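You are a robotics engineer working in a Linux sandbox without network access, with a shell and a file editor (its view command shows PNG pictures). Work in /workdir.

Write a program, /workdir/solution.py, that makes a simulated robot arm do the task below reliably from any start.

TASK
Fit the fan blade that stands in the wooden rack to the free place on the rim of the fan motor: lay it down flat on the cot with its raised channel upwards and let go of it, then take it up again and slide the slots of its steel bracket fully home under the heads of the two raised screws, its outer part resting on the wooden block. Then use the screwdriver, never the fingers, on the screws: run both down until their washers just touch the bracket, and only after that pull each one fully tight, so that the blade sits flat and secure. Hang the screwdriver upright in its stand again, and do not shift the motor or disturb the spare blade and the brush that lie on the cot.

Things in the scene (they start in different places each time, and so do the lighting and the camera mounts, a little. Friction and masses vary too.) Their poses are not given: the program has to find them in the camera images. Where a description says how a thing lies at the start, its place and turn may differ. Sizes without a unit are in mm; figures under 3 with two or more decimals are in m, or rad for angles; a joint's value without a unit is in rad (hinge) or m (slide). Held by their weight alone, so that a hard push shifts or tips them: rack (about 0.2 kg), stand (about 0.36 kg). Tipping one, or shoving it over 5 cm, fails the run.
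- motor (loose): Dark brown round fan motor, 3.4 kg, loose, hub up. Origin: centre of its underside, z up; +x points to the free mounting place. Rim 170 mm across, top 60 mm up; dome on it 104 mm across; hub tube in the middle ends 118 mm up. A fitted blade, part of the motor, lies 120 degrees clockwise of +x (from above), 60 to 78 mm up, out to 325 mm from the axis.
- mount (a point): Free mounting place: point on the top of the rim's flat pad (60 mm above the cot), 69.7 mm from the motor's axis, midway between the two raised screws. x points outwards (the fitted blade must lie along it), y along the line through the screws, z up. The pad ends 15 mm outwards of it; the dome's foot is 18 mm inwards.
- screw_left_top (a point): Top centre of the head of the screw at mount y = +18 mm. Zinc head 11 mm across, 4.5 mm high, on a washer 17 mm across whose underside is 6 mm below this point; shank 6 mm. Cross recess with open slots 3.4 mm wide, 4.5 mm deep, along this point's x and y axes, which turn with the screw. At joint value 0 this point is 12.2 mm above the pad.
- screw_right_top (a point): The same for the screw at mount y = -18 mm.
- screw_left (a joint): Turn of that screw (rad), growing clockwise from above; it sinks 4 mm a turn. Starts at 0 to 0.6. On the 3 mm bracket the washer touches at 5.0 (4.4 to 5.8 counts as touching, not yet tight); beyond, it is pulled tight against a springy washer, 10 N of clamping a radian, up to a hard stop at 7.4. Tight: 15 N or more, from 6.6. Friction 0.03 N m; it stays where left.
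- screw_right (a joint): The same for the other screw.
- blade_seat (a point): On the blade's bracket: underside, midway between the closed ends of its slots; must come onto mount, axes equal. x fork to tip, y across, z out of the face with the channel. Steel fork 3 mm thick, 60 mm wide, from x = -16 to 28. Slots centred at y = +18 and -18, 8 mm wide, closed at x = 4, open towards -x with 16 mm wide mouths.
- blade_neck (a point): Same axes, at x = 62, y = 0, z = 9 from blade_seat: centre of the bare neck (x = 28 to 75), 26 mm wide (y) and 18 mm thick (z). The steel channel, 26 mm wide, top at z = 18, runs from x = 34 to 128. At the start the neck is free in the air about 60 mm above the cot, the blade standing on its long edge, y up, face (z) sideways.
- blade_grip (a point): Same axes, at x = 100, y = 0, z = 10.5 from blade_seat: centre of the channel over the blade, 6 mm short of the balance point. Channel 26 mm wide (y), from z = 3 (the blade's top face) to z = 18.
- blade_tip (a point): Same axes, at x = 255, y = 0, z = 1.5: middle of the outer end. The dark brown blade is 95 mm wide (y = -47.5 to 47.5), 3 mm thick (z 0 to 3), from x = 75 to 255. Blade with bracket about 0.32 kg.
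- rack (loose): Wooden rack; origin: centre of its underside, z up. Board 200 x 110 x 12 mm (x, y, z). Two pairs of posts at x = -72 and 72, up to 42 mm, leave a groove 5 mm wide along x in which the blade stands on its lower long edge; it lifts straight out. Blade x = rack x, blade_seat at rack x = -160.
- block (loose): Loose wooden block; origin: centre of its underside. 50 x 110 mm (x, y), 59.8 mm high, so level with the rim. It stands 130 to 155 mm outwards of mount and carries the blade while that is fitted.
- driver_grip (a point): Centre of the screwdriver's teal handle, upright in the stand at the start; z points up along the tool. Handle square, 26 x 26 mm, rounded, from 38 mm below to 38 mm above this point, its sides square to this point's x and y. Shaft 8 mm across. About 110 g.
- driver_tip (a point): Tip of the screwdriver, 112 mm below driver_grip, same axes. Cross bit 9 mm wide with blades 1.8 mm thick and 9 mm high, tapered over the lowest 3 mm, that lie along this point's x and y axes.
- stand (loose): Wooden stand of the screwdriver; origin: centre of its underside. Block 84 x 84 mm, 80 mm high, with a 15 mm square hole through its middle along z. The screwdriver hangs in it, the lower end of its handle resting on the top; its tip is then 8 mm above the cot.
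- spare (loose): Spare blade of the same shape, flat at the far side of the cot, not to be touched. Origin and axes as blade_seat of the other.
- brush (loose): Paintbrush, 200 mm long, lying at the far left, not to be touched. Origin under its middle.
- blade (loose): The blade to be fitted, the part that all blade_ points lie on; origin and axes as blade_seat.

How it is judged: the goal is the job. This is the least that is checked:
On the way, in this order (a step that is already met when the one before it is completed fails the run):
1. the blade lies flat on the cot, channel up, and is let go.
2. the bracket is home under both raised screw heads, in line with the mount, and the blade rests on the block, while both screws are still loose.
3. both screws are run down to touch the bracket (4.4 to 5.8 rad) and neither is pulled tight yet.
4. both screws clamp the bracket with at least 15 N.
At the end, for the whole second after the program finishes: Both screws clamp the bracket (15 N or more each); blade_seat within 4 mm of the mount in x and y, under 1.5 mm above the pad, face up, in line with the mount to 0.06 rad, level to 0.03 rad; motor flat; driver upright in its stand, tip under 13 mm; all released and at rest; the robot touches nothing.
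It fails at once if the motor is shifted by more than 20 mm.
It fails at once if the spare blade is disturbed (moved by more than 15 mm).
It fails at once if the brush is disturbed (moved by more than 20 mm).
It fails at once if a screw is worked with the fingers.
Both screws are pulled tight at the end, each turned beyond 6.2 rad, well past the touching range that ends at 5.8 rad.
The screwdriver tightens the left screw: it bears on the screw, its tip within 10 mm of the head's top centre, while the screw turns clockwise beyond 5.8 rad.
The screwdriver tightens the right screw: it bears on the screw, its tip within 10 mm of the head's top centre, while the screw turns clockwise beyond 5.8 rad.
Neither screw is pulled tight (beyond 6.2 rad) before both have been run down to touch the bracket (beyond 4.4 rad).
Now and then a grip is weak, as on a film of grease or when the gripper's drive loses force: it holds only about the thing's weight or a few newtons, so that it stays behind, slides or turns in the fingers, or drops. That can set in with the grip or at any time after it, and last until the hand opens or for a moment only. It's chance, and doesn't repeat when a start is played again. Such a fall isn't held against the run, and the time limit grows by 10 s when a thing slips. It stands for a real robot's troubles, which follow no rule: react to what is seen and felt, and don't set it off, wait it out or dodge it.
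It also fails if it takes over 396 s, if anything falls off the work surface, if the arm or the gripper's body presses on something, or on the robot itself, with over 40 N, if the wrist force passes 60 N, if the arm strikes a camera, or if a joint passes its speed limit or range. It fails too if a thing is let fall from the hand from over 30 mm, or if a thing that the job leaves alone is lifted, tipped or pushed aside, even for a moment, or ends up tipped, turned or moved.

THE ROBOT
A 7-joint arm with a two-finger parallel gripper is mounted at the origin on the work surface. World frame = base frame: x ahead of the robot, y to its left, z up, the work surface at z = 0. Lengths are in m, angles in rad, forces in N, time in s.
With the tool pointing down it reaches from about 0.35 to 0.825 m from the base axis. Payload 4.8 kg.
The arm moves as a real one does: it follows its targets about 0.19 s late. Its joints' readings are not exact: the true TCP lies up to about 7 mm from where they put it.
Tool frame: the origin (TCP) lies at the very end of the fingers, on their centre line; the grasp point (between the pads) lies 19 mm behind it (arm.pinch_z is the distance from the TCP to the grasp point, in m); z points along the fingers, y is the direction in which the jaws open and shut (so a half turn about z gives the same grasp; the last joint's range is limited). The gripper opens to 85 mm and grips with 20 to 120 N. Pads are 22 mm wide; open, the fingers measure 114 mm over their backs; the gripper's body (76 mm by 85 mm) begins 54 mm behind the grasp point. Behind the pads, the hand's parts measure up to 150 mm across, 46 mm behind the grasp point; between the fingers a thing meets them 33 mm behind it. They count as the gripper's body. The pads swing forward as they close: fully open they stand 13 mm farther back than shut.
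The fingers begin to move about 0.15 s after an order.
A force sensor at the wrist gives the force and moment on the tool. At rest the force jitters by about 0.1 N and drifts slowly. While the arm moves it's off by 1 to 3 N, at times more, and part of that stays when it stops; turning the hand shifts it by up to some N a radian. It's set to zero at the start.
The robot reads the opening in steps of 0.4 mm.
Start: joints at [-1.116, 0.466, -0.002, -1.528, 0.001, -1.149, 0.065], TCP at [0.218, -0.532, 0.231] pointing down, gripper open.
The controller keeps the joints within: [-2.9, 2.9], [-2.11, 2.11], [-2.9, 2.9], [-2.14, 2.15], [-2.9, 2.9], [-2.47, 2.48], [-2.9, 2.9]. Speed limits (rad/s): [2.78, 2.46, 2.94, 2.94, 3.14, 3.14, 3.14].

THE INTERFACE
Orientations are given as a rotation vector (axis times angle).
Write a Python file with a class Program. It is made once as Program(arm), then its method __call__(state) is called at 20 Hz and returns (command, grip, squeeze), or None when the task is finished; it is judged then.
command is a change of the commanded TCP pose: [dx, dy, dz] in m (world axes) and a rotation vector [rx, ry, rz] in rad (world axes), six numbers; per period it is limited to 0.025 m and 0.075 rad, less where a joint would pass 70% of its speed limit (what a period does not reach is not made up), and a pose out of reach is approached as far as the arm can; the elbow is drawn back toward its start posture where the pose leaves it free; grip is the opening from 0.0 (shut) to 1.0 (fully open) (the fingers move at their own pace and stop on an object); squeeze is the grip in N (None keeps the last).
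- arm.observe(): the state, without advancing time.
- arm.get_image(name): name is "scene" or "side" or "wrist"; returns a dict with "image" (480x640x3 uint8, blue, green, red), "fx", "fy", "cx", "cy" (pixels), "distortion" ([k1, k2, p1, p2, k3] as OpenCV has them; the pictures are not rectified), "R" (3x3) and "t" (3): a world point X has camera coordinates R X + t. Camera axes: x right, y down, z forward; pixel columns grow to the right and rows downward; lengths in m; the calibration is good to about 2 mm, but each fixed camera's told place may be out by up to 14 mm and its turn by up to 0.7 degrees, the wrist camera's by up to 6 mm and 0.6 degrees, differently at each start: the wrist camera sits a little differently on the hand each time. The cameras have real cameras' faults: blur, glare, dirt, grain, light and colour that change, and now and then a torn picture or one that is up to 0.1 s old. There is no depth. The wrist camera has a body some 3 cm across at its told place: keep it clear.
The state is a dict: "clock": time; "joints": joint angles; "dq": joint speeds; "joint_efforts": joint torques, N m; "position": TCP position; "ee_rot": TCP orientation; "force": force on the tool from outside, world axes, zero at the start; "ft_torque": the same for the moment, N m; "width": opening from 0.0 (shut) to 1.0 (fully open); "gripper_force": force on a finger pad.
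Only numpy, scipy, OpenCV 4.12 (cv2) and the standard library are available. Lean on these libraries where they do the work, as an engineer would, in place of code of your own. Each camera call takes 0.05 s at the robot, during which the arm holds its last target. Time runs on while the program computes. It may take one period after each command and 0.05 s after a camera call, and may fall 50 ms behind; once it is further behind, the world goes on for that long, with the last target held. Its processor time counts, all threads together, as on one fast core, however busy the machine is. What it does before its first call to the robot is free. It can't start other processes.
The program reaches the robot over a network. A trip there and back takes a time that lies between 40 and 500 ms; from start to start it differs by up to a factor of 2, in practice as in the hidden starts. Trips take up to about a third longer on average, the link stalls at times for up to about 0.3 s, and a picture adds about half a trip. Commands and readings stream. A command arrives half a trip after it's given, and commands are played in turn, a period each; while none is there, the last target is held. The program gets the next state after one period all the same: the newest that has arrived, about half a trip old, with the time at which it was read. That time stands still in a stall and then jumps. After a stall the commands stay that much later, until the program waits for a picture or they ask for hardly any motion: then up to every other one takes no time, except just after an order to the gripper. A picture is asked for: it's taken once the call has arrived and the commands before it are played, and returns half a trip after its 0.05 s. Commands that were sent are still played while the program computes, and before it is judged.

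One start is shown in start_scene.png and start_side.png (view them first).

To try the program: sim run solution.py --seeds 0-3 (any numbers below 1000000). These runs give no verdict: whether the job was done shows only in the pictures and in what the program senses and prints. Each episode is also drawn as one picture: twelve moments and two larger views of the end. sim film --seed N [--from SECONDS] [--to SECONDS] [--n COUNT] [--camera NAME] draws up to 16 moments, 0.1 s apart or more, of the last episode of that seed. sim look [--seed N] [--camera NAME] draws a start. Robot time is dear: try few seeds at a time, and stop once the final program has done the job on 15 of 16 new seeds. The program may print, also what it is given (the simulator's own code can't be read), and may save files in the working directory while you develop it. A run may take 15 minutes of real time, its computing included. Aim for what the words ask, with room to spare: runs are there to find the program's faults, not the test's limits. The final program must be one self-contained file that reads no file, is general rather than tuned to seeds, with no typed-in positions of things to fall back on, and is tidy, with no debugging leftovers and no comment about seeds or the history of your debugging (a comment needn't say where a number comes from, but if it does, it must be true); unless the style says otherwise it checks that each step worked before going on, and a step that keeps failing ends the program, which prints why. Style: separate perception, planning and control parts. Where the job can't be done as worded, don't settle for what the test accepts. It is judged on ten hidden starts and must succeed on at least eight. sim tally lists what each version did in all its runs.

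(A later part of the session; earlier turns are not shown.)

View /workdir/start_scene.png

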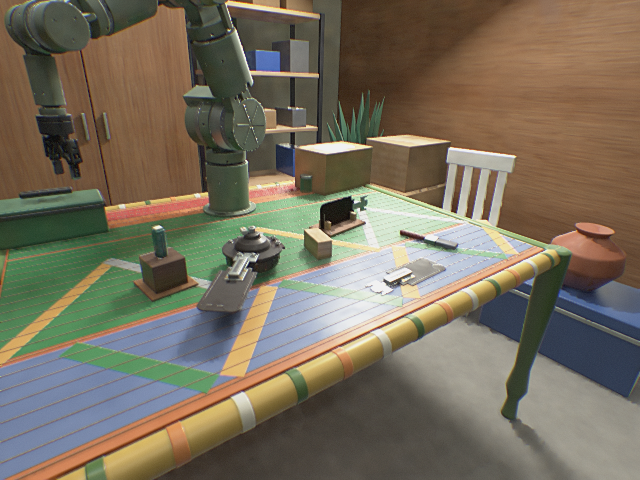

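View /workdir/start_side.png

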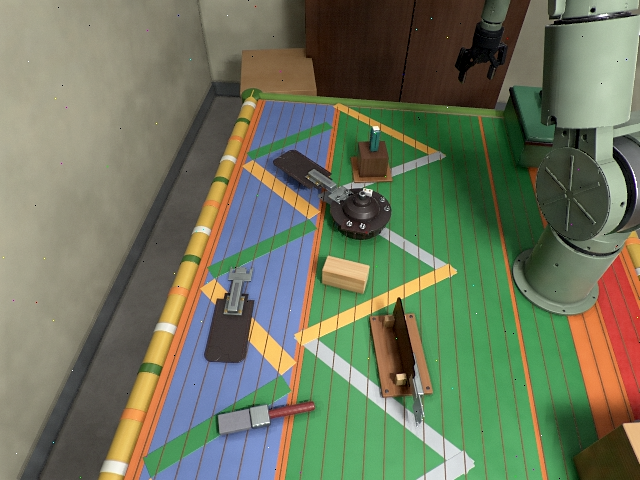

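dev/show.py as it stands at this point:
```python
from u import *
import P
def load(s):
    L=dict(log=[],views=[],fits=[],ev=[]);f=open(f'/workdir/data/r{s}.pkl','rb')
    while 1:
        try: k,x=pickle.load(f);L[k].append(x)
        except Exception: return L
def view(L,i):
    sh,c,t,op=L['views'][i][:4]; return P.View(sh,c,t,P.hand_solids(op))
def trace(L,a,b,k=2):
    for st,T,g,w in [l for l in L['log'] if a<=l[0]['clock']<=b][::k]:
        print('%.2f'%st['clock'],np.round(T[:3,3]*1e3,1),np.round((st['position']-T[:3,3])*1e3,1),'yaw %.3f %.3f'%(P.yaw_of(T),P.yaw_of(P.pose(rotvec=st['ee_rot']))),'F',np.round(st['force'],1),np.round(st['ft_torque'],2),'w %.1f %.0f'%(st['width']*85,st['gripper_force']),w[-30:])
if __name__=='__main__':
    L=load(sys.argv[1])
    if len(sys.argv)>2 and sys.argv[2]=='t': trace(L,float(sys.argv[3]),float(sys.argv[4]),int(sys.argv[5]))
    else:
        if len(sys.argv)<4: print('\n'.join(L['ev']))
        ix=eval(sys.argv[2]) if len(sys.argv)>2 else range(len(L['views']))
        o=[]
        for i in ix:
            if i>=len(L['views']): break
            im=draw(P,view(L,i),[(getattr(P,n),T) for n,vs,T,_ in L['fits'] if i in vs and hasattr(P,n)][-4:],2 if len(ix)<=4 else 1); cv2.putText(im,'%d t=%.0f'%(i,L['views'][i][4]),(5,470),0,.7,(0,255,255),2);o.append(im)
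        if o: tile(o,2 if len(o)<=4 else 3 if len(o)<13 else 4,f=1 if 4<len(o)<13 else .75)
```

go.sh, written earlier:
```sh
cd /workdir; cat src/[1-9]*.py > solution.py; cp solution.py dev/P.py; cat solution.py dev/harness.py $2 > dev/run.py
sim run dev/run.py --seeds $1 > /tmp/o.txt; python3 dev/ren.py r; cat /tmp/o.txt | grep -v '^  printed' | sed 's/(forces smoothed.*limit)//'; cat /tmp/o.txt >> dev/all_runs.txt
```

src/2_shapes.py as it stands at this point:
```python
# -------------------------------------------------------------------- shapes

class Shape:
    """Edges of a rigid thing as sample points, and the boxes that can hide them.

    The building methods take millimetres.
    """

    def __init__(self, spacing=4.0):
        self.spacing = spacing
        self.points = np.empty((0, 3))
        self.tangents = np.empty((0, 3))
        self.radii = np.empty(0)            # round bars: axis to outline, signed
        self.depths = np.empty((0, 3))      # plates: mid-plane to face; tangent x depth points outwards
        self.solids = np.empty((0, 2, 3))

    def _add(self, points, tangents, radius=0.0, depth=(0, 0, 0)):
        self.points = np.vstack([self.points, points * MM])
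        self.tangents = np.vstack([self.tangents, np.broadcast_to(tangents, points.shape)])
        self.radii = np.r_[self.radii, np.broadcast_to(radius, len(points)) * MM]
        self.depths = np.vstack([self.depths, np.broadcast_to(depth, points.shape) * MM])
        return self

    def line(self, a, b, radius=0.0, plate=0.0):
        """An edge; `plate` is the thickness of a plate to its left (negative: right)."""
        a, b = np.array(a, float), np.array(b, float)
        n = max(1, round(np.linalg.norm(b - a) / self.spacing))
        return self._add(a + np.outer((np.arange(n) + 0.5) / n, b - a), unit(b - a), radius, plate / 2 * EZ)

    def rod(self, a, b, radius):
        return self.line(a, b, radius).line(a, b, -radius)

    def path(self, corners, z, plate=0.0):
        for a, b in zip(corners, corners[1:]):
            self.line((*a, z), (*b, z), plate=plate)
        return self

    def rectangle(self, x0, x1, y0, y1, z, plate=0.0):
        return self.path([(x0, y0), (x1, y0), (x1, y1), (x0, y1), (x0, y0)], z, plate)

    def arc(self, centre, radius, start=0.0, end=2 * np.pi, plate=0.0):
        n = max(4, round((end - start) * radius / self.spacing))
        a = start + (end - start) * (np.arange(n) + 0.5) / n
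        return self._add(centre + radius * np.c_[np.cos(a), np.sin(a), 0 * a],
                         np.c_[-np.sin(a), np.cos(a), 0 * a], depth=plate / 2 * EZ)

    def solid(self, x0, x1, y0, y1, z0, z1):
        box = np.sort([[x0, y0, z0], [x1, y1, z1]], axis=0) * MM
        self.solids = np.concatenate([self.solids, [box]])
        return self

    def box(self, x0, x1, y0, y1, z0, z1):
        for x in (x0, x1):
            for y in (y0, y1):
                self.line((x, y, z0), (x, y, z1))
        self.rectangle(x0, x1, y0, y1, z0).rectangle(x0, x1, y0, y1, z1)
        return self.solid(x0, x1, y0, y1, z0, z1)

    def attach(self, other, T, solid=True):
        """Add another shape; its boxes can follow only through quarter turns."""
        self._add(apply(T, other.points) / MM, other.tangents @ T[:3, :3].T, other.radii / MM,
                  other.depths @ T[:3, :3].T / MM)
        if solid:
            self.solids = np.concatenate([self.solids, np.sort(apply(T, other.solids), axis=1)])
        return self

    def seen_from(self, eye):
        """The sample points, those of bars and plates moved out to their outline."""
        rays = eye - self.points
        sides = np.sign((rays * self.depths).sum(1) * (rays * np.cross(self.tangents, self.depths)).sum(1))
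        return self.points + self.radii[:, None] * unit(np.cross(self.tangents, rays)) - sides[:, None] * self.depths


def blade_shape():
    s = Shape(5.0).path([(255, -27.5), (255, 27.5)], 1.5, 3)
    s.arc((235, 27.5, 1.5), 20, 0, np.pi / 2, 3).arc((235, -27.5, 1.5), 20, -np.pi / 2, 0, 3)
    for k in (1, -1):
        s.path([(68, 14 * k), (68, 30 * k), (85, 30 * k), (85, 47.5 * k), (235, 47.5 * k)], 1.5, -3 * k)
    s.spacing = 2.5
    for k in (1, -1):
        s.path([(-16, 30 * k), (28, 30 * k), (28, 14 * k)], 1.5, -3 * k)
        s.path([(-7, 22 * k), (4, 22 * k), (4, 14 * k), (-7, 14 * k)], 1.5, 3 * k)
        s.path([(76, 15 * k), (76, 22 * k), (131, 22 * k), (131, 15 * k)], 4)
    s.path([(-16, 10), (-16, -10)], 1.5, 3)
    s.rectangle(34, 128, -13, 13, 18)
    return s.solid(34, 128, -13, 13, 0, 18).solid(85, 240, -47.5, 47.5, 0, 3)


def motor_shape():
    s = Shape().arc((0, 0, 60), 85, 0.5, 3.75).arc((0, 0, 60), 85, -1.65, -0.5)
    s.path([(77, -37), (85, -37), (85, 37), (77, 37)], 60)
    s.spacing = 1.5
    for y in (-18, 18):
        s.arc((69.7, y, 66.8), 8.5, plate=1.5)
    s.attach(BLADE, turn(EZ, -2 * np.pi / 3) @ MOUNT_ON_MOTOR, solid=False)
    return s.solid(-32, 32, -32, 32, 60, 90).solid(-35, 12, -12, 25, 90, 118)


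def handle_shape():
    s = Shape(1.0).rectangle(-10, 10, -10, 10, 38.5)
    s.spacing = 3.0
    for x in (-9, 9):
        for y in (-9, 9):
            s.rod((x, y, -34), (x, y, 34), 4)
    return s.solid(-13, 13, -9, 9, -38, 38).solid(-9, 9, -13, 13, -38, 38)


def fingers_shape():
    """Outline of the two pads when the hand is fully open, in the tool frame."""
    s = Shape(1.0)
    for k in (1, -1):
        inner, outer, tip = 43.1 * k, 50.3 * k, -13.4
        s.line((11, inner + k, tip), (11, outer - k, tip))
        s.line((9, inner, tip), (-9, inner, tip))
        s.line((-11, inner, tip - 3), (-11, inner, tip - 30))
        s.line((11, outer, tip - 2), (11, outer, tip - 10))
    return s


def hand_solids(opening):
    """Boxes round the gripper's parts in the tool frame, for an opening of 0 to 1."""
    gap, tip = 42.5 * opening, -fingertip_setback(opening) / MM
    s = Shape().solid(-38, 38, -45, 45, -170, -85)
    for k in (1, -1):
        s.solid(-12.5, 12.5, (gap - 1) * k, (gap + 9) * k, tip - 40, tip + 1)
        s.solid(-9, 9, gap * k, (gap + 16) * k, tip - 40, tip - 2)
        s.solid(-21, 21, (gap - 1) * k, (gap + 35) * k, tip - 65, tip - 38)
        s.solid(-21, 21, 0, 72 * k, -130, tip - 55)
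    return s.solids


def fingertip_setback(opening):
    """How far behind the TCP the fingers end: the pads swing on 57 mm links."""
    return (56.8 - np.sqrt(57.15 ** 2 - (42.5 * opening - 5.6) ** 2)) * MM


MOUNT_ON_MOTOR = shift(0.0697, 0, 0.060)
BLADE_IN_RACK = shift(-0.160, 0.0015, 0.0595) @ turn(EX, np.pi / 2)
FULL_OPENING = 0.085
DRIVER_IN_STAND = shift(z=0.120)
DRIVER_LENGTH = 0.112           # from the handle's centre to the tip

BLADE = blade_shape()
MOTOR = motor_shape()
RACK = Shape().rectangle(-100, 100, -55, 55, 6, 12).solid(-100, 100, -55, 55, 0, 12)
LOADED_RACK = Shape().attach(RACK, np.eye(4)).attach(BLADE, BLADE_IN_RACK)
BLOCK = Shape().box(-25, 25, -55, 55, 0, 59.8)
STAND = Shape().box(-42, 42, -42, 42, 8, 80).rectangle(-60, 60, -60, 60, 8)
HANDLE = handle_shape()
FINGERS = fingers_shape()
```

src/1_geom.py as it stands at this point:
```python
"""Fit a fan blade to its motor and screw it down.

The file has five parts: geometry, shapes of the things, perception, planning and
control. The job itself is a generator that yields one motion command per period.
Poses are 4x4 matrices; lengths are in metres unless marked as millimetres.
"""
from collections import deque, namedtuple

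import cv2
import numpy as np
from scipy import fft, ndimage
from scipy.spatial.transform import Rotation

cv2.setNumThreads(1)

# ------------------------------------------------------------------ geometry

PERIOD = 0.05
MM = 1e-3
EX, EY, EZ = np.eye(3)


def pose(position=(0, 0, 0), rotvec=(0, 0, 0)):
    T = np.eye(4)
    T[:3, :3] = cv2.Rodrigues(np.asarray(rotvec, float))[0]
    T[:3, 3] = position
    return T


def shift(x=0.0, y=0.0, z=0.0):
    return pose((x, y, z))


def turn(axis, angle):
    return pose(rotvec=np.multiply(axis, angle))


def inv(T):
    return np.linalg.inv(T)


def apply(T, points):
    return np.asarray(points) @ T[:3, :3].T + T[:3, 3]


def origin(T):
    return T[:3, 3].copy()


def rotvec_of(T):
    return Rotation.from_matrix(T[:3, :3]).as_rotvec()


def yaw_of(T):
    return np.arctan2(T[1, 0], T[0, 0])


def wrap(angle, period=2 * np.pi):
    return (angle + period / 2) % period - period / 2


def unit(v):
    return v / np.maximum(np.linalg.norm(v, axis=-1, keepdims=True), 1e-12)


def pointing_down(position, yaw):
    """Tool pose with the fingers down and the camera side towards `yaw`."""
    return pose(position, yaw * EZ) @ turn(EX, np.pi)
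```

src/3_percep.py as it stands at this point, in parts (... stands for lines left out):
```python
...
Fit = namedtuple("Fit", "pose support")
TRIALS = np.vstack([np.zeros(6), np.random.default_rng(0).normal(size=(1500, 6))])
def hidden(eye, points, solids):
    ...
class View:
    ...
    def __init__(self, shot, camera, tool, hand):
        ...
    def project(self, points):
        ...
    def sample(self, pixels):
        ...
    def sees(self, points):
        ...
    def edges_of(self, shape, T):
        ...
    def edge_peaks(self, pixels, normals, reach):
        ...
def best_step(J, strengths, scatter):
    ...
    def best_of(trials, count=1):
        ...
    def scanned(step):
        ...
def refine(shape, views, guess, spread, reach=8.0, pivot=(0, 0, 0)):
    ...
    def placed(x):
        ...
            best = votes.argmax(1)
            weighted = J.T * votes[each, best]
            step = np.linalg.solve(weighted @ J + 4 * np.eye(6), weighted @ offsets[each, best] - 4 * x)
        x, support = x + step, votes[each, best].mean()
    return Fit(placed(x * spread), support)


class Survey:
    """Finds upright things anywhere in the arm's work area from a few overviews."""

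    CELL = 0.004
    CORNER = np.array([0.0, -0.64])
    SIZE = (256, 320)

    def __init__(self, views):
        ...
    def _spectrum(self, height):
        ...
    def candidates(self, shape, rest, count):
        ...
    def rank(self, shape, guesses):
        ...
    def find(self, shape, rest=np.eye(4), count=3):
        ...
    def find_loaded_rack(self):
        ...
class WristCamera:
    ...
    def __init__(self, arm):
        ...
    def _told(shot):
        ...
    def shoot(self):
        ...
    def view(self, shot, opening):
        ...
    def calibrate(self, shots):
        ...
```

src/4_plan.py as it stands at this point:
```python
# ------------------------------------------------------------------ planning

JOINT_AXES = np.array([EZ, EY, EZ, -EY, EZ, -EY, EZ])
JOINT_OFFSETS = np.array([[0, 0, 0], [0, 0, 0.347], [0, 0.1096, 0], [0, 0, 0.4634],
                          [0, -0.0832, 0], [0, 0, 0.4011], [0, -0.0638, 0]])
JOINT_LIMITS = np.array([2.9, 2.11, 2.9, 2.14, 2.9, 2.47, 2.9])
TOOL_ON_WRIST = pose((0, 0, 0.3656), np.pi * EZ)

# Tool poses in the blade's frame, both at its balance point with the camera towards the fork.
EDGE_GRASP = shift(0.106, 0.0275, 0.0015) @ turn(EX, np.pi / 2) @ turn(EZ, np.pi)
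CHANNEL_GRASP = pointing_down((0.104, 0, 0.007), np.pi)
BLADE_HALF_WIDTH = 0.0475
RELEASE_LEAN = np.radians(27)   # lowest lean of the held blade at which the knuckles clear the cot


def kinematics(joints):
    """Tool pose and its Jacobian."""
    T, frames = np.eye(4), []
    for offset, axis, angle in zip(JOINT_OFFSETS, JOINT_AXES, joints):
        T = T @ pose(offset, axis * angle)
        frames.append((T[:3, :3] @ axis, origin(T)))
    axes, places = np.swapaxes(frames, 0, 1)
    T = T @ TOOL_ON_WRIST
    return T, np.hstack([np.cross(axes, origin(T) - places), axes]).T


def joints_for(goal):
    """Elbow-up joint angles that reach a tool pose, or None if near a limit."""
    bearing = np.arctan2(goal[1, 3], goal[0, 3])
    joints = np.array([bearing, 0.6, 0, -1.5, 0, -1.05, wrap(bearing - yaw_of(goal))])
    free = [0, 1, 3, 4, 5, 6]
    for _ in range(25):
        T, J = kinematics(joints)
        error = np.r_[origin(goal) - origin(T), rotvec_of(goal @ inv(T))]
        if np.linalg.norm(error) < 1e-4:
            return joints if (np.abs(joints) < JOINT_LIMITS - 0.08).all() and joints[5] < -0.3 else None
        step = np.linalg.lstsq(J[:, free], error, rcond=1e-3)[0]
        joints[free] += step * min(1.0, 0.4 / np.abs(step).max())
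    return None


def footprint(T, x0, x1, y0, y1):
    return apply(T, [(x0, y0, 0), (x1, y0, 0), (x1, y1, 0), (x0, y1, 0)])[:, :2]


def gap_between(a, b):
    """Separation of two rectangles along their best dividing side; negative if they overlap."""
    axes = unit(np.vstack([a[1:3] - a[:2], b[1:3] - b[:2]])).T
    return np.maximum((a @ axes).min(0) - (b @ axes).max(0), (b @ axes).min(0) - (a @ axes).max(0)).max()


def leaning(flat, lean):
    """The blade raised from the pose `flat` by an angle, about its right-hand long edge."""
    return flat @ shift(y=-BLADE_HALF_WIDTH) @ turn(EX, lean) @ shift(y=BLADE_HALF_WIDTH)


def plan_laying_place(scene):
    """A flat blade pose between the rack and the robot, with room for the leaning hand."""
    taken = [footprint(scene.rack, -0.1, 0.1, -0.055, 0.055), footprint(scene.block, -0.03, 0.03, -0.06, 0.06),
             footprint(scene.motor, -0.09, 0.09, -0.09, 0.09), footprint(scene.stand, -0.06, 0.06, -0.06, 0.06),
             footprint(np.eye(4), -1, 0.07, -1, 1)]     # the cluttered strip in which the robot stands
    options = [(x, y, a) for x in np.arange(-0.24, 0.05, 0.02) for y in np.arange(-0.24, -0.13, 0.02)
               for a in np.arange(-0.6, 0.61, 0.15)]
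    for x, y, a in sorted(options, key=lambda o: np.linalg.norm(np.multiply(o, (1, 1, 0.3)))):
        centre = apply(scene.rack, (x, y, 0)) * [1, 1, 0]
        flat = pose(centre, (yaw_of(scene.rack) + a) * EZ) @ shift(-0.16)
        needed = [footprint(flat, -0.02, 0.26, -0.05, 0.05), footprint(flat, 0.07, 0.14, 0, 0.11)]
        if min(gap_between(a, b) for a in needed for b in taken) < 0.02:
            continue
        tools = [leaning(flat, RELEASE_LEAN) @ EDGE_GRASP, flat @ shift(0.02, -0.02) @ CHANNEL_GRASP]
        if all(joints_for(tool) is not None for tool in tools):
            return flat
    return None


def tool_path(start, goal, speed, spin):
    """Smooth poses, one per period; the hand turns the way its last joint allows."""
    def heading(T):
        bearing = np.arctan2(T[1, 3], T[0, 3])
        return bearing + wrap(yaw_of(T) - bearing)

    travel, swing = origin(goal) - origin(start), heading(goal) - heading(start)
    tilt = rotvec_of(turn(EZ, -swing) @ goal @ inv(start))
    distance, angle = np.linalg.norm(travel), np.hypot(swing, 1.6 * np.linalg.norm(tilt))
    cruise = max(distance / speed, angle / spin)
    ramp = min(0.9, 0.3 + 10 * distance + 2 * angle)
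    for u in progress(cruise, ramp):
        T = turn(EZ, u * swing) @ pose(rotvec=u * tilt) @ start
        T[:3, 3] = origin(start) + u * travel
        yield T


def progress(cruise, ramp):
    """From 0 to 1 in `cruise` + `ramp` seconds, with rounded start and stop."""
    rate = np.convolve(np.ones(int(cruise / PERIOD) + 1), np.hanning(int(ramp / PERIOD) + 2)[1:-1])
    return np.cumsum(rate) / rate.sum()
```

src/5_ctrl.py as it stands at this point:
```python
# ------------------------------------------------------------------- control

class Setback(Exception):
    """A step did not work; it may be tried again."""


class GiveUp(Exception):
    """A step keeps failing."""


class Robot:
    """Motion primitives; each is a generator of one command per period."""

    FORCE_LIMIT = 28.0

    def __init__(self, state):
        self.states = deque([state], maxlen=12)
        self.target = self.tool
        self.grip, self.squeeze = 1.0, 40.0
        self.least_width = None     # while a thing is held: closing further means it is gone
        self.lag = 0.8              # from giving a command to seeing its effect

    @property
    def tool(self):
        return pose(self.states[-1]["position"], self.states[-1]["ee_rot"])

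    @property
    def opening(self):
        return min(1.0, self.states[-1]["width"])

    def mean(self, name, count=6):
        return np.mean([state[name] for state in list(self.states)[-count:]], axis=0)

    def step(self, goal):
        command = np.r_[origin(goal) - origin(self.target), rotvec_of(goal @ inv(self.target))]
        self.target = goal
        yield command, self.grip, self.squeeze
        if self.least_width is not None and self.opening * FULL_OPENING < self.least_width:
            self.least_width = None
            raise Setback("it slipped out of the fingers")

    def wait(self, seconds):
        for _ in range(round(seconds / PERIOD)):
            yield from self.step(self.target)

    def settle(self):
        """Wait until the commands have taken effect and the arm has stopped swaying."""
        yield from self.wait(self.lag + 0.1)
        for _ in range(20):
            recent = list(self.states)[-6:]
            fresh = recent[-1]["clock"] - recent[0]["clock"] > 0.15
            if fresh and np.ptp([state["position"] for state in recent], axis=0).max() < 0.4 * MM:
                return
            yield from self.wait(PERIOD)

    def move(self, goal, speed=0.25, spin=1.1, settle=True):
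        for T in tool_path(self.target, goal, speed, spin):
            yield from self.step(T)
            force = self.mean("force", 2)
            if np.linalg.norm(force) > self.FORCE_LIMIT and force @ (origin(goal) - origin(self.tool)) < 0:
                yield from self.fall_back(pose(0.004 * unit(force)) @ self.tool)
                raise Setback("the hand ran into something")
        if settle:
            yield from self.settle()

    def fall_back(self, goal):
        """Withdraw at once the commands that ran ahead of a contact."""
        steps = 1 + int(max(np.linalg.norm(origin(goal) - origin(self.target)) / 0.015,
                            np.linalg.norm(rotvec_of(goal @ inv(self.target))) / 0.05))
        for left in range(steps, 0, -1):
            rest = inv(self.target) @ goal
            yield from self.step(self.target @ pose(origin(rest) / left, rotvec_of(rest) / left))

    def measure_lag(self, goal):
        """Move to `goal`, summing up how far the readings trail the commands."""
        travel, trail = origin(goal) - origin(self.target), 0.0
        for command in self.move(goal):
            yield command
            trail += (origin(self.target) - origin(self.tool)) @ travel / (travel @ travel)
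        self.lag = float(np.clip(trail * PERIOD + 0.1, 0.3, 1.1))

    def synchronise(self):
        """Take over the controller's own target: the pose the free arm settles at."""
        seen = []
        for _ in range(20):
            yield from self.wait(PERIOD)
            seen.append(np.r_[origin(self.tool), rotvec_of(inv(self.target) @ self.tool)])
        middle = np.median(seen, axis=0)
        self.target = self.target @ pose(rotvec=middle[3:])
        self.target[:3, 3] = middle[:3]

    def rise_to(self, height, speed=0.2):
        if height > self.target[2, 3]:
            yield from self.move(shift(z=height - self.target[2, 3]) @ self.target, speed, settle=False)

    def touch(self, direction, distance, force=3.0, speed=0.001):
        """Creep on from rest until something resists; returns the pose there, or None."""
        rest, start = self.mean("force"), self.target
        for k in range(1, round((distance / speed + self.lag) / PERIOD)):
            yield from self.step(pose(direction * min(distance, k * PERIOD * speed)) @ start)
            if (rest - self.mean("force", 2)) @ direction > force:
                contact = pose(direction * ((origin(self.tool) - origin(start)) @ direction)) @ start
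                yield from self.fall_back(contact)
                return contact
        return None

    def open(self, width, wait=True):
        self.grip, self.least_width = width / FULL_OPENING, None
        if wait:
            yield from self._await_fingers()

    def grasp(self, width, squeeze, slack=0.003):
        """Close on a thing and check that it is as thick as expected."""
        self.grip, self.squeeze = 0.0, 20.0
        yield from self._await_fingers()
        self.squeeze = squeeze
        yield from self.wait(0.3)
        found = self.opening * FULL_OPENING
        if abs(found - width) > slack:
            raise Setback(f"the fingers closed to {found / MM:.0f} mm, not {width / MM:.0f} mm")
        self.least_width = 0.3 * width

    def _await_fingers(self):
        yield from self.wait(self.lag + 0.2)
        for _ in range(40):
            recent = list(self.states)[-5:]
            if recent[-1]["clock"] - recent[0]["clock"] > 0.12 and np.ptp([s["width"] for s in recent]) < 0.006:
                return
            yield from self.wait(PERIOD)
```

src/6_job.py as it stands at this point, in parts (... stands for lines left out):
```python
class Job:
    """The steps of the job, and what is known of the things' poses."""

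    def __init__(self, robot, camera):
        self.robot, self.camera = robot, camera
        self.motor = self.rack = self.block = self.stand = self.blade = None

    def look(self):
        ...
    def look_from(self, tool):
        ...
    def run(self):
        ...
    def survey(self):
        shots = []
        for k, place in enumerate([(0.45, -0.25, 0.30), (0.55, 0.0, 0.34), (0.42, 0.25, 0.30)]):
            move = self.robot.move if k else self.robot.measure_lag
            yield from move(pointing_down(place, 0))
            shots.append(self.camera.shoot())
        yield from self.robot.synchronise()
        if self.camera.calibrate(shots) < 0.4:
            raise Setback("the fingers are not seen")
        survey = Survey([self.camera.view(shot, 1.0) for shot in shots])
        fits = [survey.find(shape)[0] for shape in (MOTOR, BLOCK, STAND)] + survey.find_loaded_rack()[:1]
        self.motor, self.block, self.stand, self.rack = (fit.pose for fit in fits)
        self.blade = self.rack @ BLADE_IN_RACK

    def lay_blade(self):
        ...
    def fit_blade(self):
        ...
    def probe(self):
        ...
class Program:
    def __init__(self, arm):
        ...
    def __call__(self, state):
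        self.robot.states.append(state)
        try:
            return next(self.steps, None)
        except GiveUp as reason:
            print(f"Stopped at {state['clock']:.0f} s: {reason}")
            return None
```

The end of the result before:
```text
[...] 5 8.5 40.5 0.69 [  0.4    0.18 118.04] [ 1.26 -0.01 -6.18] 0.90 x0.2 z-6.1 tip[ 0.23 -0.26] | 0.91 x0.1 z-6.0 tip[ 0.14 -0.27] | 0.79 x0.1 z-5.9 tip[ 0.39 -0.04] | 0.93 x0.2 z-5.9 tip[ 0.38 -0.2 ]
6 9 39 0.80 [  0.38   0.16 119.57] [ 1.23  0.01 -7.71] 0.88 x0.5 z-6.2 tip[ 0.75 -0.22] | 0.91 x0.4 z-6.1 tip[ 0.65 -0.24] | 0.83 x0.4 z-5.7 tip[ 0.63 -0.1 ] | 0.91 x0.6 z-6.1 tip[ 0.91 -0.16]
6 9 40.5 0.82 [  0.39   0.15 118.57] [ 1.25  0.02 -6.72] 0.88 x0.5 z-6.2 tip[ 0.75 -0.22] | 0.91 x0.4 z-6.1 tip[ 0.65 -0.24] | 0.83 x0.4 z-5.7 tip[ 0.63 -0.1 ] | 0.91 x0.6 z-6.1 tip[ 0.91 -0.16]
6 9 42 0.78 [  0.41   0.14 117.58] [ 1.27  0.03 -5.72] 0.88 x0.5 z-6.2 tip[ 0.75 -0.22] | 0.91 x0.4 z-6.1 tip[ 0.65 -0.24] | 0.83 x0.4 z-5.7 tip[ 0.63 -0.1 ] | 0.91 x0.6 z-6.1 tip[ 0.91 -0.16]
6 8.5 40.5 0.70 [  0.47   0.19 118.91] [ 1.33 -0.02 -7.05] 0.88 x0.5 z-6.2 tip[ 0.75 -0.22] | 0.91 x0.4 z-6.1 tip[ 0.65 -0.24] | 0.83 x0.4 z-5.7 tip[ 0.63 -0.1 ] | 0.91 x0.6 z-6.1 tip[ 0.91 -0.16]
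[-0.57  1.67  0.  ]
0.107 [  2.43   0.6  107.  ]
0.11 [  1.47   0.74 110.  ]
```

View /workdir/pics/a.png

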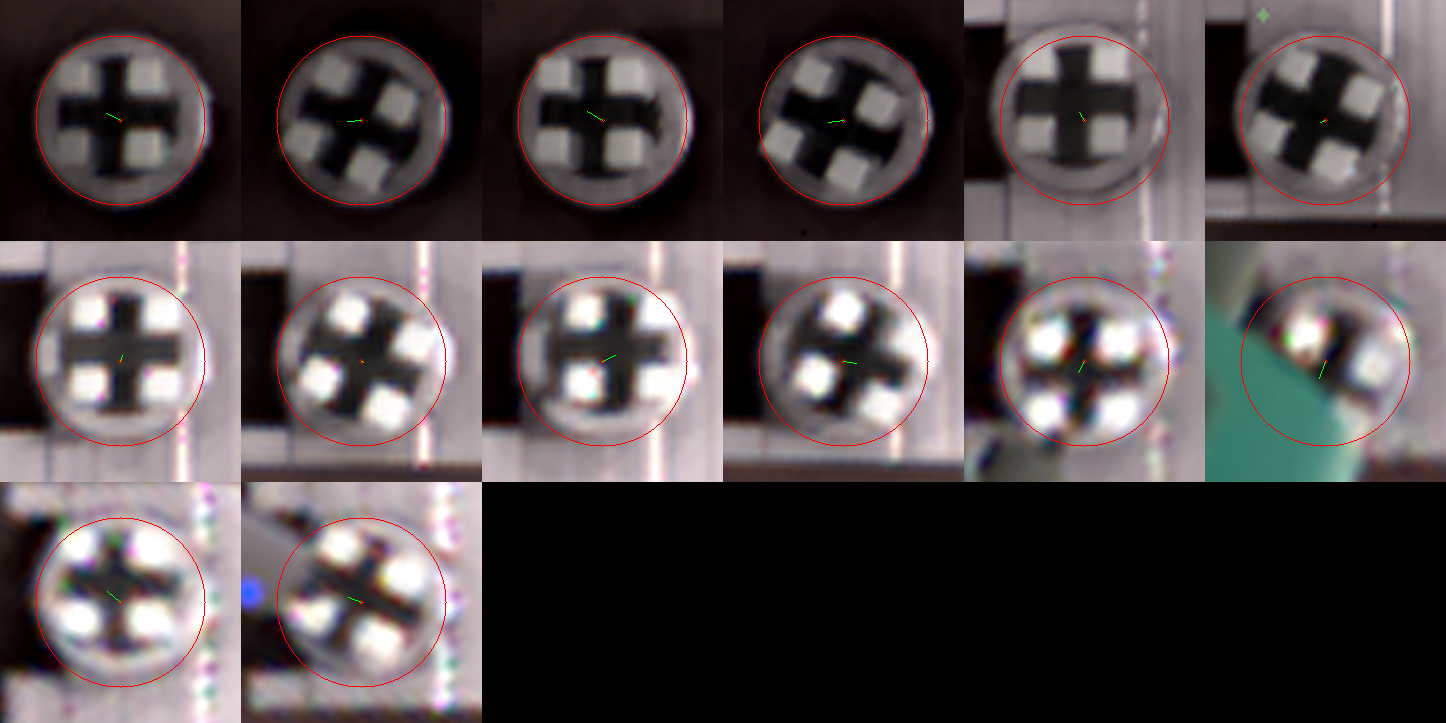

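```bash
cd /workdir; python3 - <<'E'
s=open('src/2_shapes.py').read()
a=s.index('def handle_shape');b=s.index('def fingers_shape')
s=s[:a]+'''def driver_shape():
    """A box with rounded edges, the pale cap on it, and the shaft."""
    s = Shape(1.0).rectangle(-9, 9, -9, 9, 41)
    corners = [(7, 7), (7, -7), (-7, -7), (-7, 7)]
    for x, y in corners:
        for z in (-32, 32):
            s.rod((x, y, z), (y, -x, z), 6)
    s.spacing = 3.0
    for x, y in corners:
        s.rod((x, y, -32), (x, y, 32), 6)
    s.rod((0, 0, -42), (0, 0, -102), 4)
    s.solid(-13, 13, -7, 7, -32, 32).solid(-7, 7, -13, 13, -32, 32)
    return s.solid(-10.5, 10.5, -10.5, 10.5, -35.5, 35.5).solid(-9, 9, -9, 9, -37, 41)


'''+s[b:]
s=s.replace("HANDLE = handle_shape()","DRIVER = driver_shape()\nHUNG_DRIVER = driver_shape().solid(-42, 42, -42, 42, -118, -38)").replace("-170, -85)","-170, -100)").replace("s.solid(-21, 21, 0, 72 * k, -130, tip - 55)","s.solid(-21, 21, min(gap, 14) * k, 72 * k, -130, tip - 58)").replace("s.solid(-21, 21, (gap - 1) * k,","s.solid(-21, 21, gap * k,").replace("shift(z=0.120)","shift(z=0.118)")
s=s.replace("DRIVER_LENGTH = 0.112           # from the handle's centre to the tip","TIP_ON_DRIVER = shift(z=-0.112)")
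open('src/2_shapes.py','w').write(s)

s=open('src/1_geom.py').read()
s=s.replace("def pointing_down",'''def levelled(T):
    """The pose with its tilt taken out."""
    return pose(origin(T), yaw_of(T) * EZ)


def tilt_of(T):
    return np.arccos(np.clip(T[2, 2], -1, 1))


def pointing_down''')
open('src/1_geom.py','w').write(s)

s=open('src/3_percep.py').read()
s=s.replace("class Survey",'''def read_cross(view, top):
    """Pose of a screw head near `top`, from its four bright posts round the dark cross.

    The turn is found only up to quarter turns: the one nearest to `top` is given.
    """
    cell = 0.15
    x, y = np.meshgrid(*2 * [np.arange(-58, 59) * cell])
    patch = view.sample(view.project(apply(top, np.dstack([x, y, 0 * x]) * MM))).mean(2)
    z = (x + 1j * y)[22:-22, 22:-22]
    disc = (np.abs(z) < 5.4).astype(np.float32)
    angles, scores = np.linspace(-np.pi / 4, np.pi / 4, 48, endpoint=False), []
    for angle in angles:
        w = z * np.exp(-1j * angle)
        posts = np.tanh((np.minimum(np.abs(w.real), np.abs(w.imag)) - 1.6) / 0.6).astype(np.float32)
        scores.append(cv2.matchTemplate(patch, posts, cv2.TM_CCOEFF_NORMED, mask=disc))
    scores = np.nan_to_num(scores, posinf=0, neginf=0)
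    k, row, column = np.unravel_index(scores.argmax(), scores.shape)
    return Fit(top @ pose(np.array([column - 22, row - 22, 0]) * cell * MM, angles[k] * EZ), scores.max())


class Survey''')
open('src/3_percep.py','w').write(s)

s=open('src/4_plan.py').read()
s=s.replace("BLADE_HALF_WIDTH =","DRIVER_GRASP = pointing_down((0, 0, -0.005), 0)     # in the screwdriver's frame\nBLADE_HALF_WIDTH =")
s=s.replace("def tool_path",'''def lowering_path(flat, gap):
    """Tool poses that let the blade's raised edge down on the lower of the parted fingers."""
    for u in progress(1.4, 0.6):
        lean, slope, overlap = (1 - u) * np.array([RELEASE_LEAN, RELEASE_LEAN, 0.02]) + u * np.array([0.11, 0.62, 0.006])
        finger = leaning(flat, lean) @ shift(y=BLADE_HALF_WIDTH) @ turn(EX, slope - lean)
        yield finger @ shift(y=-EDGE_GRASP[1, 3] - overlap, z=gap / 2) @ EDGE_GRASP


def squared_to(T, yaw):
    """The upright pose T, turned by quarter turns to come nearest to a yaw."""
    return T @ turn(EZ, yaw + wrap(yaw_of(T) - yaw, np.pi / 2) - yaw_of(T))


class Screw:
    """One of the two screws, and how far it is believed to be turned."""

    TOUCHING, STOP = 5.05, 7.4
    SINKING = 0.004 / (2 * np.pi)
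    PLAY = 0.16                 # the bit turns this far in the cross before it drives

    def __init__(self, name, side):
        self.name, self.side, self.turned = name, side, 0.3

    def top(self, mount):
        return mount @ pose((0, self.side, 0.0122 - self.SINKING * self.turned), -self.turned * EZ)


def plan_stroke(top):
    """The bit's pose on the screw that leaves the last joint most room, and that room."""
    neutral = np.arctan2(top[1, 3], top[0, 3]) + 0.07
    tip = squared_to(top, neutral + 2.8 - np.pi / 4)
    return tip, wrap(yaw_of(tip) - neutral) + 2.8


def tool_path''')
s=s.replace("bearing = np.arctan2(T[1, 3], T[0, 3])\n        return","bearing = np.arctan2(T[1, 3], T[0, 3]) + 0.07\n        return")
open('src/4_plan.py','w').write(s)

s=open('src/5_ctrl.py').read()
s=s.replace("self.least_width = 0.3 * width","self.least_width = max(0.0005, width - 0.012)")
s=s.replace("    def open(self",'''    def twist(self, tip, angle, sinking, rate, torque, rest):
        """Turn clockwise about the vertical through `tip`; True if the torque stopped it.

        `rest` holds the wrist's force and moment with the bit free.
        """
        start, centre = self.target, origin(tip)
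        for u in np.r_[progress(angle / rate, 0.5)]:
            yield from self.step(pose(centre - u * angle * sinking * EZ, -u * angle * EZ) @ pose(-centre) @ start)
            if np.linalg.norm(self.mean("force", 2) - rest[0]) > self.FORCE_LIMIT:
                raise Setback("the bit jammed")
            if self.mean("ft_torque", 3)[2] - rest[1][2] > torque:
                return True
        return False

    def open(self''').replace("np.r_[progress(angle / rate, 0.5)]","progress(angle / rate, 0.5)")
open('src/5_ctrl.py','w').write(s)
E
cat > src/6_job.py <<'E'
def require(fit, least, what):
    if fit.support < least:
        raise Setback(f"{what} is not seen where it should be")
    return fit.pose


class Job:
    """The steps of the job, and what is known of the things' poses."""

    def __init__(self, robot, camera):
        self.robot, self.camera = robot, camera
        self.motor = self.rack = self.block = self.stand = self.blade = None
        self.hold = None            # the tool's pose in the frame of the thing it holds
        self.screws = [Screw("left", 0.018), Screw("right", -0.018)]

    @property
    def mount(self):
        return levelled(self.motor @ MOUNT_ON_MOTOR)

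    def look(self):
        return self.camera.view(self.camera.shoot(), self.robot.opening)

    def look_from(self, tool, **pace):
        yield from self.robot.move(tool, settle=False, **pace)
        yield from self.robot.wait(0.7)
        return self.look()

    def run(self):
        yield from self.survey()
        yield from self.lay_blade()
        yield from self.take_blade()
        yield from self.slide_blade_home()
        yield from self.inspect_bracket()
        yield from self.take_driver()
        for screw in self.screws:
            while screw.turned < 4.8:
                yield from self.stroke(screw, Screw.TOUCHING)
        for screw in self.screws:
            while screw.turned < 7.0:
                yield from self.stroke(screw, Screw.STOP)
        yield from self.hang_driver()

    def survey(self):
        shots = []
        for k, place in enumerate([(0.45, -0.25, 0.30), (0.55, 0.0, 0.34), (0.42, 0.25, 0.30)]):
            move = self.robot.move if k else self.robot.measure_lag
            yield from move(pointing_down(place, 0))
            shots.append(self.camera.shoot())
        yield from self.robot.synchronise()
        if self.camera.calibrate(shots) < 0.4:
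            raise Setback("the fingers are not seen")
        survey = Survey([self.camera.view(shot, 1.0) for shot in shots])
        fits = [survey.find(shape)[0] for shape in (MOTOR, BLOCK, STAND)] + survey.find_loaded_rack()[:1]
        self.motor, self.block, self.stand, self.rack = (fit.pose for fit in fits)
        self.blade = self.rack @ BLADE_IN_RACK

    def lay_blade(self):
        robot = self.robot
        flat = plan_laying_place(self)
        grasp = self.blade @ EDGE_GRASP
        grasp = pointing_down(origin(grasp), yaw_of(grasp))
        views = []
        for offset in (shift(-0.03, -0.07, -0.10), shift(-0.02, 0, -0.05)):
            views.append((yield from self.look_from(grasp @ offset)))
        self.rack = refine(LOADED_RACK, views, self.rack, [0.004, 0.004, 0.003, 0.003, 0.003, 0.02]).pose
        fit = refine(BLADE, views, self.rack @ BLADE_IN_RACK, [0.004, 0.0005, 0.001, 0.04, 0.01, 0.002], 8,
                     (0.16, -0.035, 0))
        grasp = fit.pose @ EDGE_GRASP
        yield from robot.open(0.03, wait=False)
        yield from robot.move(grasp @ shift(z=-0.035), settle=False)
        yield from robot.move(grasp, 0.06)
        yield from robot.grasp(0.003, 50, 0.0022)
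        yield from robot.move(shift(z=0.05) @ grasp, 0.06, settle=False)
        down = leaning(flat, RELEASE_LEAN) @ EDGE_GRASP
        yield from robot.move(shift(z=0.09) @ down, settle=False)
        yield from robot.move(shift(z=0.007) @ down, 0.1)
        contact = yield from robot.touch(-EZ, 0.016, 1.8, 0.003)
        flat = shift(z=contact[2, 3] - down[2, 3]) @ flat
        # the lower pad stays where it is while the upper one lifts off
        robot.least_width = None
        gap = 0.026
        for u in progress(0.8, 0.3):
            robot.grip = (0.003 + u * gap) / FULL_OPENING
            yield from robot.step(contact @ shift(y=-u * gap / 2))
        for T in lowering_path(flat, gap):
            yield from robot.step(T)
        yield from robot.move(pose(0.025 * flat[:3, 1]) @ robot.target, 0.025, settle=False)
        yield from robot.rise_to(0.08)
        self.blade = flat @ shift(y=0.01)

    def take_blade(self):
        robot = self.robot
        yield from robot.open(FULL_OPENING, wait=False)
        view = yield from self.look_from(self.blade @ shift(0.03, 0, 0.10) @ CHANNEL_GRASP)
        fit = refine(BLADE, [view], self.blade, [0.008, 0.01, 0.002, 0.003, 0.003, 0.06], 24, (0.1, 0, 0))
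        require(fit, 0.45, "the blade")
        yield from robot.open(0.044, wait=False)
        view = yield from self.look_from(fit.pose @ shift(z=0.025) @ CHANNEL_GRASP)
        fit = refine(BLADE, [view], fit.pose, [0.003, 0.003, 0.002, 0.003, 0.003, 0.02], 8, (0.1, 0, 0))
        yield from robot.move(levelled(fit.pose) @ CHANNEL_GRASP, 0.04)
        yield from robot.grasp(0.025, 70)
        yield from robot.rise_to(0.11)

    def see_mount(self, view):
        fit = refine(MOTOR, [view], self.motor, [0.003, 0.003, 0.002, 0.001, 0.001, 0.005], 10, (0.07, 0, 0.06))
        self.motor = require(fit, 0.35, "the motor")

    def slide_blade_home(self):
        robot = self.robot
        self.hold = CHANNEL_GRASP
        for place in (shift(0.035, 0, 0.06), shift(0.026, 0, 0.008)):
            view = yield from self.look_from(self.mount @ place @ self.hold)
            self.see_mount(view)
            fit = refine(BLADE, [view], view.tool @ inv(self.hold), [0.003, 0.001, 0.001, 0.003, 0.03, 0.01], 12, (0.1, 0, 0.012))
            hold = inv(require(fit, 0.45, "the blade")) @ view.tool
            self.hold = pointing_down(origin(hold), yaw_of(hold))
        mount = self.mount
        yield from robot.move(mount @ shift(0.026, 0, 0.003) @ self.hold, 0.01)
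        contact = yield from robot.touch(-EZ, 0.01, 2.0)
        yield from robot.move(shift(z=0.001) @ contact)
        if (yield from robot.touch(-mount[:3, 0], 0.021, 4.0, 0.006)) is None:
            yield from robot.touch(-mount[:3, 0], 0.009, 4.0, 0.002)
        yield from robot.open(0.044)
        yield from robot.rise_to(0.10)

    def inspect_bracket(self):
        yield from self.robot.open(FULL_OPENING, wait=False)
        view = yield from self.look_from(self.mount @ pointing_down((0.06, 0, 0.06), np.pi))
        self.see_mount(view)
        fit = refine(BLADE, [view], self.mount, [0.005, 0.003, 0.001, 0.003, 0.003, 0.03], 12)
        for screw in self.screws:
            self.see_screw(view, screw)

    def see_screw(self, view, screw):
        expected = screw.top(self.mount)
        top = require(read_cross(view, expected), 0.55, f"the {screw.name} screw")
        screw.turned -= yaw_of(inv(expected) @ top)
        return top

    def take_driver(self):
        robot = self.robot
        yield from robot.rise_to(0.19)
        stand = squared_to(self.stand, np.arctan2(self.stand[1, 3], self.stand[0, 3]))
        views = []
        for x, z in ((-0.07, 0.20), (0.0, 0.18)):
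            views.append((yield from self.look_from(pointing_down(apply(stand, (x, 0, z)), yaw_of(stand)))))
        self.stand = refine(STAND, views, stand, [0.003, 0.003, 0.003, 0.003, 0.003, 0.02], 6, (0, 0, 0.08)).pose
        fit = max((refine(HUNG_DRIVER, views, levelled(self.stand @ DRIVER_IN_STAND) @ turn(EZ, a),
                          [0.002, 0.002, 0.001, 0.003, 0.003, 0.15], 10) for a in (-0.5, 0, 0.5)), key=lambda f: f.support)
        fit = refine(HUNG_DRIVER, views, fit.pose, [0.001, 0.001, 0.001, 0.003, 0.003, 0.02], 4)
        yield from robot.open(0.05, wait=False)
        yield from robot.move(levelled(fit.pose) @ DRIVER_GRASP, 0.06)
        yield from robot.grasp(0.025, 70)
        self.hold = DRIVER_GRASP
        yield from robot.move(shift(z=0.075) @ robot.target, 0.06, settle=False)
        yield from robot.rise_to(0.27)
        self.see_driver(self.look())
        yield from robot.move(pointing_down(apply(self.mount, (0, 0, 0.21)), yaw_of(self.mount)), settle=False)

    def see_driver(self, view):
        fit = refine(DRIVER, [view], view.tool @ inv(self.hold), [0.002, 0.0005, 0.002, 0.003, 0.02, 0.01], 8)
        self.hold = inv(require(fit, 0.5, "the screwdriver")) @ view.tool

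    def tool_for_tip(self, tip):
        """The upright tool pose that brings the held screwdriver's tip to a pose."""
        in_tool = inv(self.hold) @ TIP_ON_DRIVER
        return pointing_down(origin(tip), yaw_of(tip)) @ pose(-origin(in_tool))

    def stroke(self, screw, goal):
        robot = self.robot
        tip, room = plan_stroke(screw.top(self.mount))
        view = yield from self.look_from(self.tool_for_tip(shift(z=0.026) @ tip), spin=1.5)
        self.see_driver(view)
        tip = squared_to(self.see_screw(view, screw), yaw_of(tip))
        above = self.tool_for_tip(shift(z=0.0015) @ tip)
        yield from robot.move(above, 0.025)
        rest = robot.mean("force"), robot.mean("ft_torque")
        contact = yield from robot.touch(-EZ, 0.009, 4.0)
        dbg('DEPTH', (above[2, 3] - 0.0015 - contact[2, 3]) * 1e3, 'tip in tool', origin(inv(self.hold) @ TIP_ON_DRIVER) * 1e3)
        yield from robot.move(shift(z=0.0007) @ contact, settle=False)
        angle = min(room, goal - screw.turned + Screw.PLAY)
        if goal == Screw.STOP:
            if not (yield from robot.twist(tip, angle - 0.25, Screw.SINKING, 0.24, 0.3, rest)):
                yield from robot.twist(tip, 0.45, Screw.SINKING, 0.06, 0.25, rest)
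        else:
            yield from robot.twist(tip, angle, Screw.SINKING, 0.24, 0.3, rest)
        screw.turned += angle - Screw.PLAY
        centre = origin(tip)
        yield from robot.move(pose(centre + 0.001 * EZ, 0.12 * EZ) @ pose(-centre) @ robot.target, spin=0.25, settle=False)
        view = yield from self.look_from(shift(z=0.029) @ robot.target, speed=0.04)
        self.see_driver(view)
        self.see_screw(view, screw)

    def hang_driver(self):
        robot = self.robot
        yield from robot.rise_to(0.27)
        stand = squared_to(levelled(self.stand), np.arctan2(self.stand[1, 3], self.stand[0, 3]))
        yield from robot.move(self.tool_for_tip(stand @ shift(z=0.16)), settle=False)
        view = yield from self.look_from(self.tool_for_tip(stand @ shift(z=0.11)))
        self.see_driver(view)
        self.stand = refine(STAND, [view], stand, [0.003, 0.003, 0.001, 0.002, 0.002, 0.02], 6, (0, 0, 0.08)).pose
        mouth = levelled(self.stand @ shift(z=0.08))
        yield from robot.move(self.tool_for_tip(mouth @ shift(z=0.005)), 0.04)
        yield from robot.move(self.tool_for_tip(mouth @ shift(z=-0.071)), 0.04)
        yield from robot.touch(-EZ, 0.006, 2.0)
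        yield from robot.open(FULL_OPENING)
        view = yield from self.look_from(shift(z=0.08) @ robot.target)
        refine(HUNG_DRIVER, [view], levelled(self.stand @ DRIVER_IN_STAND), [0.002, 0.002, 0.002, 0.003, 0.003, 0.05], 8)


class Program:
    def __init__(self, arm):
        self.robot = Robot(arm.observe())
        self.steps = Job(self.robot, WristCamera(arm)).run()

    def __call__(self, state):
        self.robot.states.append(state)
        try:
            return next(self.steps, None)
        except GiveUp as reason:
            print(f"Stopped at {state['clock']:.0f} s: {reason}")
            return None
E
cat >> dev/harness.py <<'E'
_rc=read_cross
def read_cross(v,top):
    f=_rc(v,top); d=inv(top)@f.pose; dbg('cross v%d sup %.2f'%(v.ix,f.support),(origin(f.pose)-origin(top))[:2]*1e3,'dturn %.2f'%-yaw_of(d)); _L['fits'].append(('cross',[v.ix],f.pose,f.support)); return f
_ss=Job.see_screw
def _s2(s,v,sc):
    r=_ss(s,v,sc); dbg('   SCREW',sc.name,'%.2f'%sc.turned); return r
Job.see_screw=_s2
E
time bash dev/go.sh 3-3; cd dev; python3 show.py 3 'range(0)'
```

```text
seed 3: ran (256.81 s, 3.69 s of it while the program computed)
  peaks : {'wrist_N': 31.49, 'joint_speed': 0.48}
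    /workdir/data/tmp_427450168353.pkl
    Traceback (most recent call last):
      File "/workdir/dev/run.py", line 1026, in __call__
        try: r=super().__call__(st)
               ~~~~~~~~~~~~~~~~^^^^
      File "/workdir/dev/run.py", line 982, in __call__
        return next(self.steps, None)
      File "/workdir/dev/run.py", line 803, in run
        yield from self.stroke(screw, Screw.STOP)
      File "/workdir/dev/run.py", line 946, in stroke
        if not (yield from robot.twist(tip, angle - 0.25, Screw.SINKING, 0.24, 0.3, rest)):
                ^^^^^^^^^^^^^^^^^^^^^^^^^^^^^^^^^^^^^^^^^^^^^^^^^^^^^^^^^^^^^^^^^^^^^^^^^
      File "/workdir/dev/run.py", line 734, in twist
        raise Setback("the bit jammed")
    program.Setback: the bit jammed
    
    lag 0.58
seed 3 drawn, picture: /workdir/pics/film_32_3.png
1 run
13.2 rank MOTOR [0.69 0.31 0.3 ] at [ 504.51 -165.23   -2.32] yaw 1.445
13.2 rank BLOCK [0.63 0.41 0.32] at [529.35  36.41  -0.46] yaw -1.739
13.2 rank STAND [0.63 0.38 0.33] at [ 477.25 -385.86   -1.84] yaw -0.147
13.2 rank LOADED_RACK [0.64 0.45 0.42 0.39] at [405.1  196.98  -1.66] yaw -1.572
20.8 lay_blade fit LOADED_RACK v[3, 4] sup 0.55 d [ 1.96 -0.28 -0.68] [ 0.65 -0.71  0.03] at [404.82 195.02  -2.34]
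20.8 lay_blade fit BLADE v[3, 4] sup 0.65 d [0.56 0.14 1.02] [43.45 -0.07 -0.15] at [405.27 354.5   57.2 ]
35.7 touch (array([291.79, 387.7 ,  34.98]), np.float64(7.4))
44.3 take_blade fit BLADE v[5] sup 0.73 d [-0.41  2.68  0.13] [0.02 0.38 9.7 ] at [301.89 493.8   -0.28]
46.7 take_blade fit BLADE v[6] sup 0.68 d [ 0.85  0.13 -0.53] [ 0.2  -0.02 -0.24] at [301.9  492.93  -0.81]
56.4 see_mount fit MOTOR v[7] sup 0.76 d [-2.96  1.86 -0.55] [0.01 0.   1.33] at [ 502.29 -167.93   -2.88]
56.4 slide_blade_home fit BLADE v[7] sup 0.75 d [-2.17 -0.22  1.4 ] [ 0.27 18.73  0.68] at [517.52 -63.79 119.36]
58.7 see_mount fit MOTOR v[8] sup 0.70 d [-0.09  0.08  0.65] [ 0.01 -0.01  1.21] at [ 502.19 -168.01   -2.23]
58.7 slide_blade_home fit BLADE v[8] sup 0.77 d [-0.21 -0.01  1.79] [ 0.12 19.33  0.22] at [513.86 -73.71  67.01]
64.3 touch (array([527.02,  32.1 ,  65.83]), np.float64(3.0))
69.3 touch None
72.8 touch (array([523.74,   5.65,  66.83]), np.float64(5.7))
75.9 see_mount fit MOTOR v[9] sup 0.62 d [ 0.66 -1.16 -0.76] [-0.08  0.02 -2.13] at [ 503.42 -167.49   -2.99]
75.9 inspect_bracket fit BLADE v[9] sup 0.75 d [-0.02  1.01  0.82] [ 0.33 -0.53  2.82] at [511.23 -98.42  58.03]
75.9 cross v9 sup 0.97 [-0.55  0.25] dturn -0.29
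75.9    SCREW left 0.01
75.9 cross v9 sup 0.98 [-0.21  0.26] dturn 0.13
75.9    SCREW right 0.43
83.1 take_driver fit STAND v[10, 11] sup 0.79 d [ 1.57 -0.57  1.4 ] [ 2.5  -0.5  -6.15] at [ 478.72 -386.66   -0.44]
83.1 take_driver fit HUNG_DRIVER v[10, 11] sup 0.83 d [-0.    0.03  0.04] [0.72 0.59 4.63] at [ 478.67 -387.01  117.79]
91.0 see_driver fit DRIVER v[12] sup 0.81 d [-0.86 -0.18 -2.67] [-1.43  1.41 -0.64] at [ 477.68 -387.33  270.98]
95.8 see_driver fit DRIVER v[13] sup 0.76 d [1.01 0.25 1.47] [ 0.54 10.88  0.1 ] at [492.59 -95.11 208.03]
95.8 cross v13 sup 0.96 [-0.37  0.65] dturn 0.03
95.8    SCREW left 0.04
107.1 touch (array([494.19, -94.41, 172.65]), np.float64(6.5))
107.1 DEPTH 4.952030143961839 tip in tool [ -1.23   0.03 108.19]
129.0 see_driver fit DRIVER v[14] sup 0.81 d [-0.    0.03 -0.05] [0.94 4.83 0.01] at [493.73 -96.5  205.3 ]
129.0 cross v14 sup 0.94 [-1.64  1.  ] dturn -0.10
129.0    SCREW left 4.14
134.5 see_driver fit DRIVER v[15] sup 0.69 d [0.47 0.07 0.85] [-0.03 -0.24 -0.33] at [492.77 -94.33 205.64]
134.5 cross v15 sup 0.97 [-2.26  1.25] dturn 0.00
134.5    SCREW left 4.14
138.7 touch (array([491.74, -93.81, 173.8 ]), np.float64(1.9))
138.7 DEPTH 0.36767010373459086 tip in tool [ -1.26  -0.17 107.39]
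146.8 see_driver fit DRIVER v[16] sup 0.75 d [0.13 0.13 0.33] [-0.6   1.05  0.21] at [493.29 -93.45 209.37]
146.8 cross v16 sup 0.97 [-2.42  1.54] dturn 0.65
146.8    SCREW left 5.70
149.9 see_driver fit DRIVER v[17] sup 0.73 d [ 0.07 -0.13  0.22] [-1.45 -2.08  1.37] at [ 528.05 -100.1   207.74]
149.9 cross v17 sup 0.96 [-1.93  1.73] dturn -0.03
149.9    SCREW right 0.40
159.8 touch (array([527.33, -98.64, 172.21]), np.float64(5.3))
159.8 DEPTH 3.7800642859245057 tip in tool [ -0.94   0.06 106.85]
183.5 see_driver fit DRIVER v[18] sup 0.66 d [-1.   -0.1  -0.74] [ 0.79 -9.36  0.61] at [ 528.68 -100.11  205.12]
183.5 cross v18 sup 0.95 [-1.21  1.94] dturn -0.10
183.5    SCREW right 4.95
188.5 see_driver fit DRIVER v[19] sup 0.69 d [ 0.48  0.02 -0.37] [ 0.72 14.81 -0.79] at [493.04 -95.43 203.21]
188.5 cross v19 sup 0.95 [-2.    1.03] dturn 0.00
188.5    SCREW left 5.70
198.3 touch (array([491.49, -93.37, 169.97]), np.float64(5.2))
198.3 DEPTH 3.744617458299487 tip in tool [ -2.08  -0.02 107.94]
216.7 see_driver fit DRIVER v[20] sup 0.70 d [-0.38  0.08  0.06] [ 0.43 -1.25 -1.11] at [493.87 -95.15 203.37]
216.7 cross v20 sup 0.95 [-0.35  2.89] dturn -0.46
216.7    SCREW left 6.94
220.3 see_driver fit DRIVER v[21] sup 0.67 d [0.73 0.16 0.9 ] [-0.62  5.02 -0.34] at [489.35 -94.27 202.36]
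220.3 cross v21 sup 0.87 [-0.11  1.59] dturn 0.03
220.3    SCREW left 6.97
228.8 touch (array([492.99, -92.97, 169.16]), np.float64(4.3))
228.8 DEPTH 2.80735307668642 tip in tool [ -2.13  -0.24 106.98]
241.8 see_driver fit DRIVER v[22] sup 0.74 d [ 0.16 -0.22  0.33] [-0.88  1.91 -0.85] at [493.72 -91.61 204.56]
241.8 cross v22 sup 0.92 [2.06 4.19] dturn -0.13
241.8    SCREW left 7.27
244.3 see_driver fit DRIVER v[23] sup 0.83 d [ 0.    0.19 -0.15] [0.29 0.76 0.47] at [532.73 -95.52 204.91]
244.3 cross v23 sup 0.86 [1.88 2.81] dturn 0.07
244.3    SCREW right 5.02
253.7 touch (array([533.06, -95.98, 169.34]), np.float64(5.2))
253.7 DEPTH 3.7053237352855097 tip in tool [ -2.26  -0.15 106.79]

real	6m12.076s
user	0m0.080s
sys	0m0.029s
```

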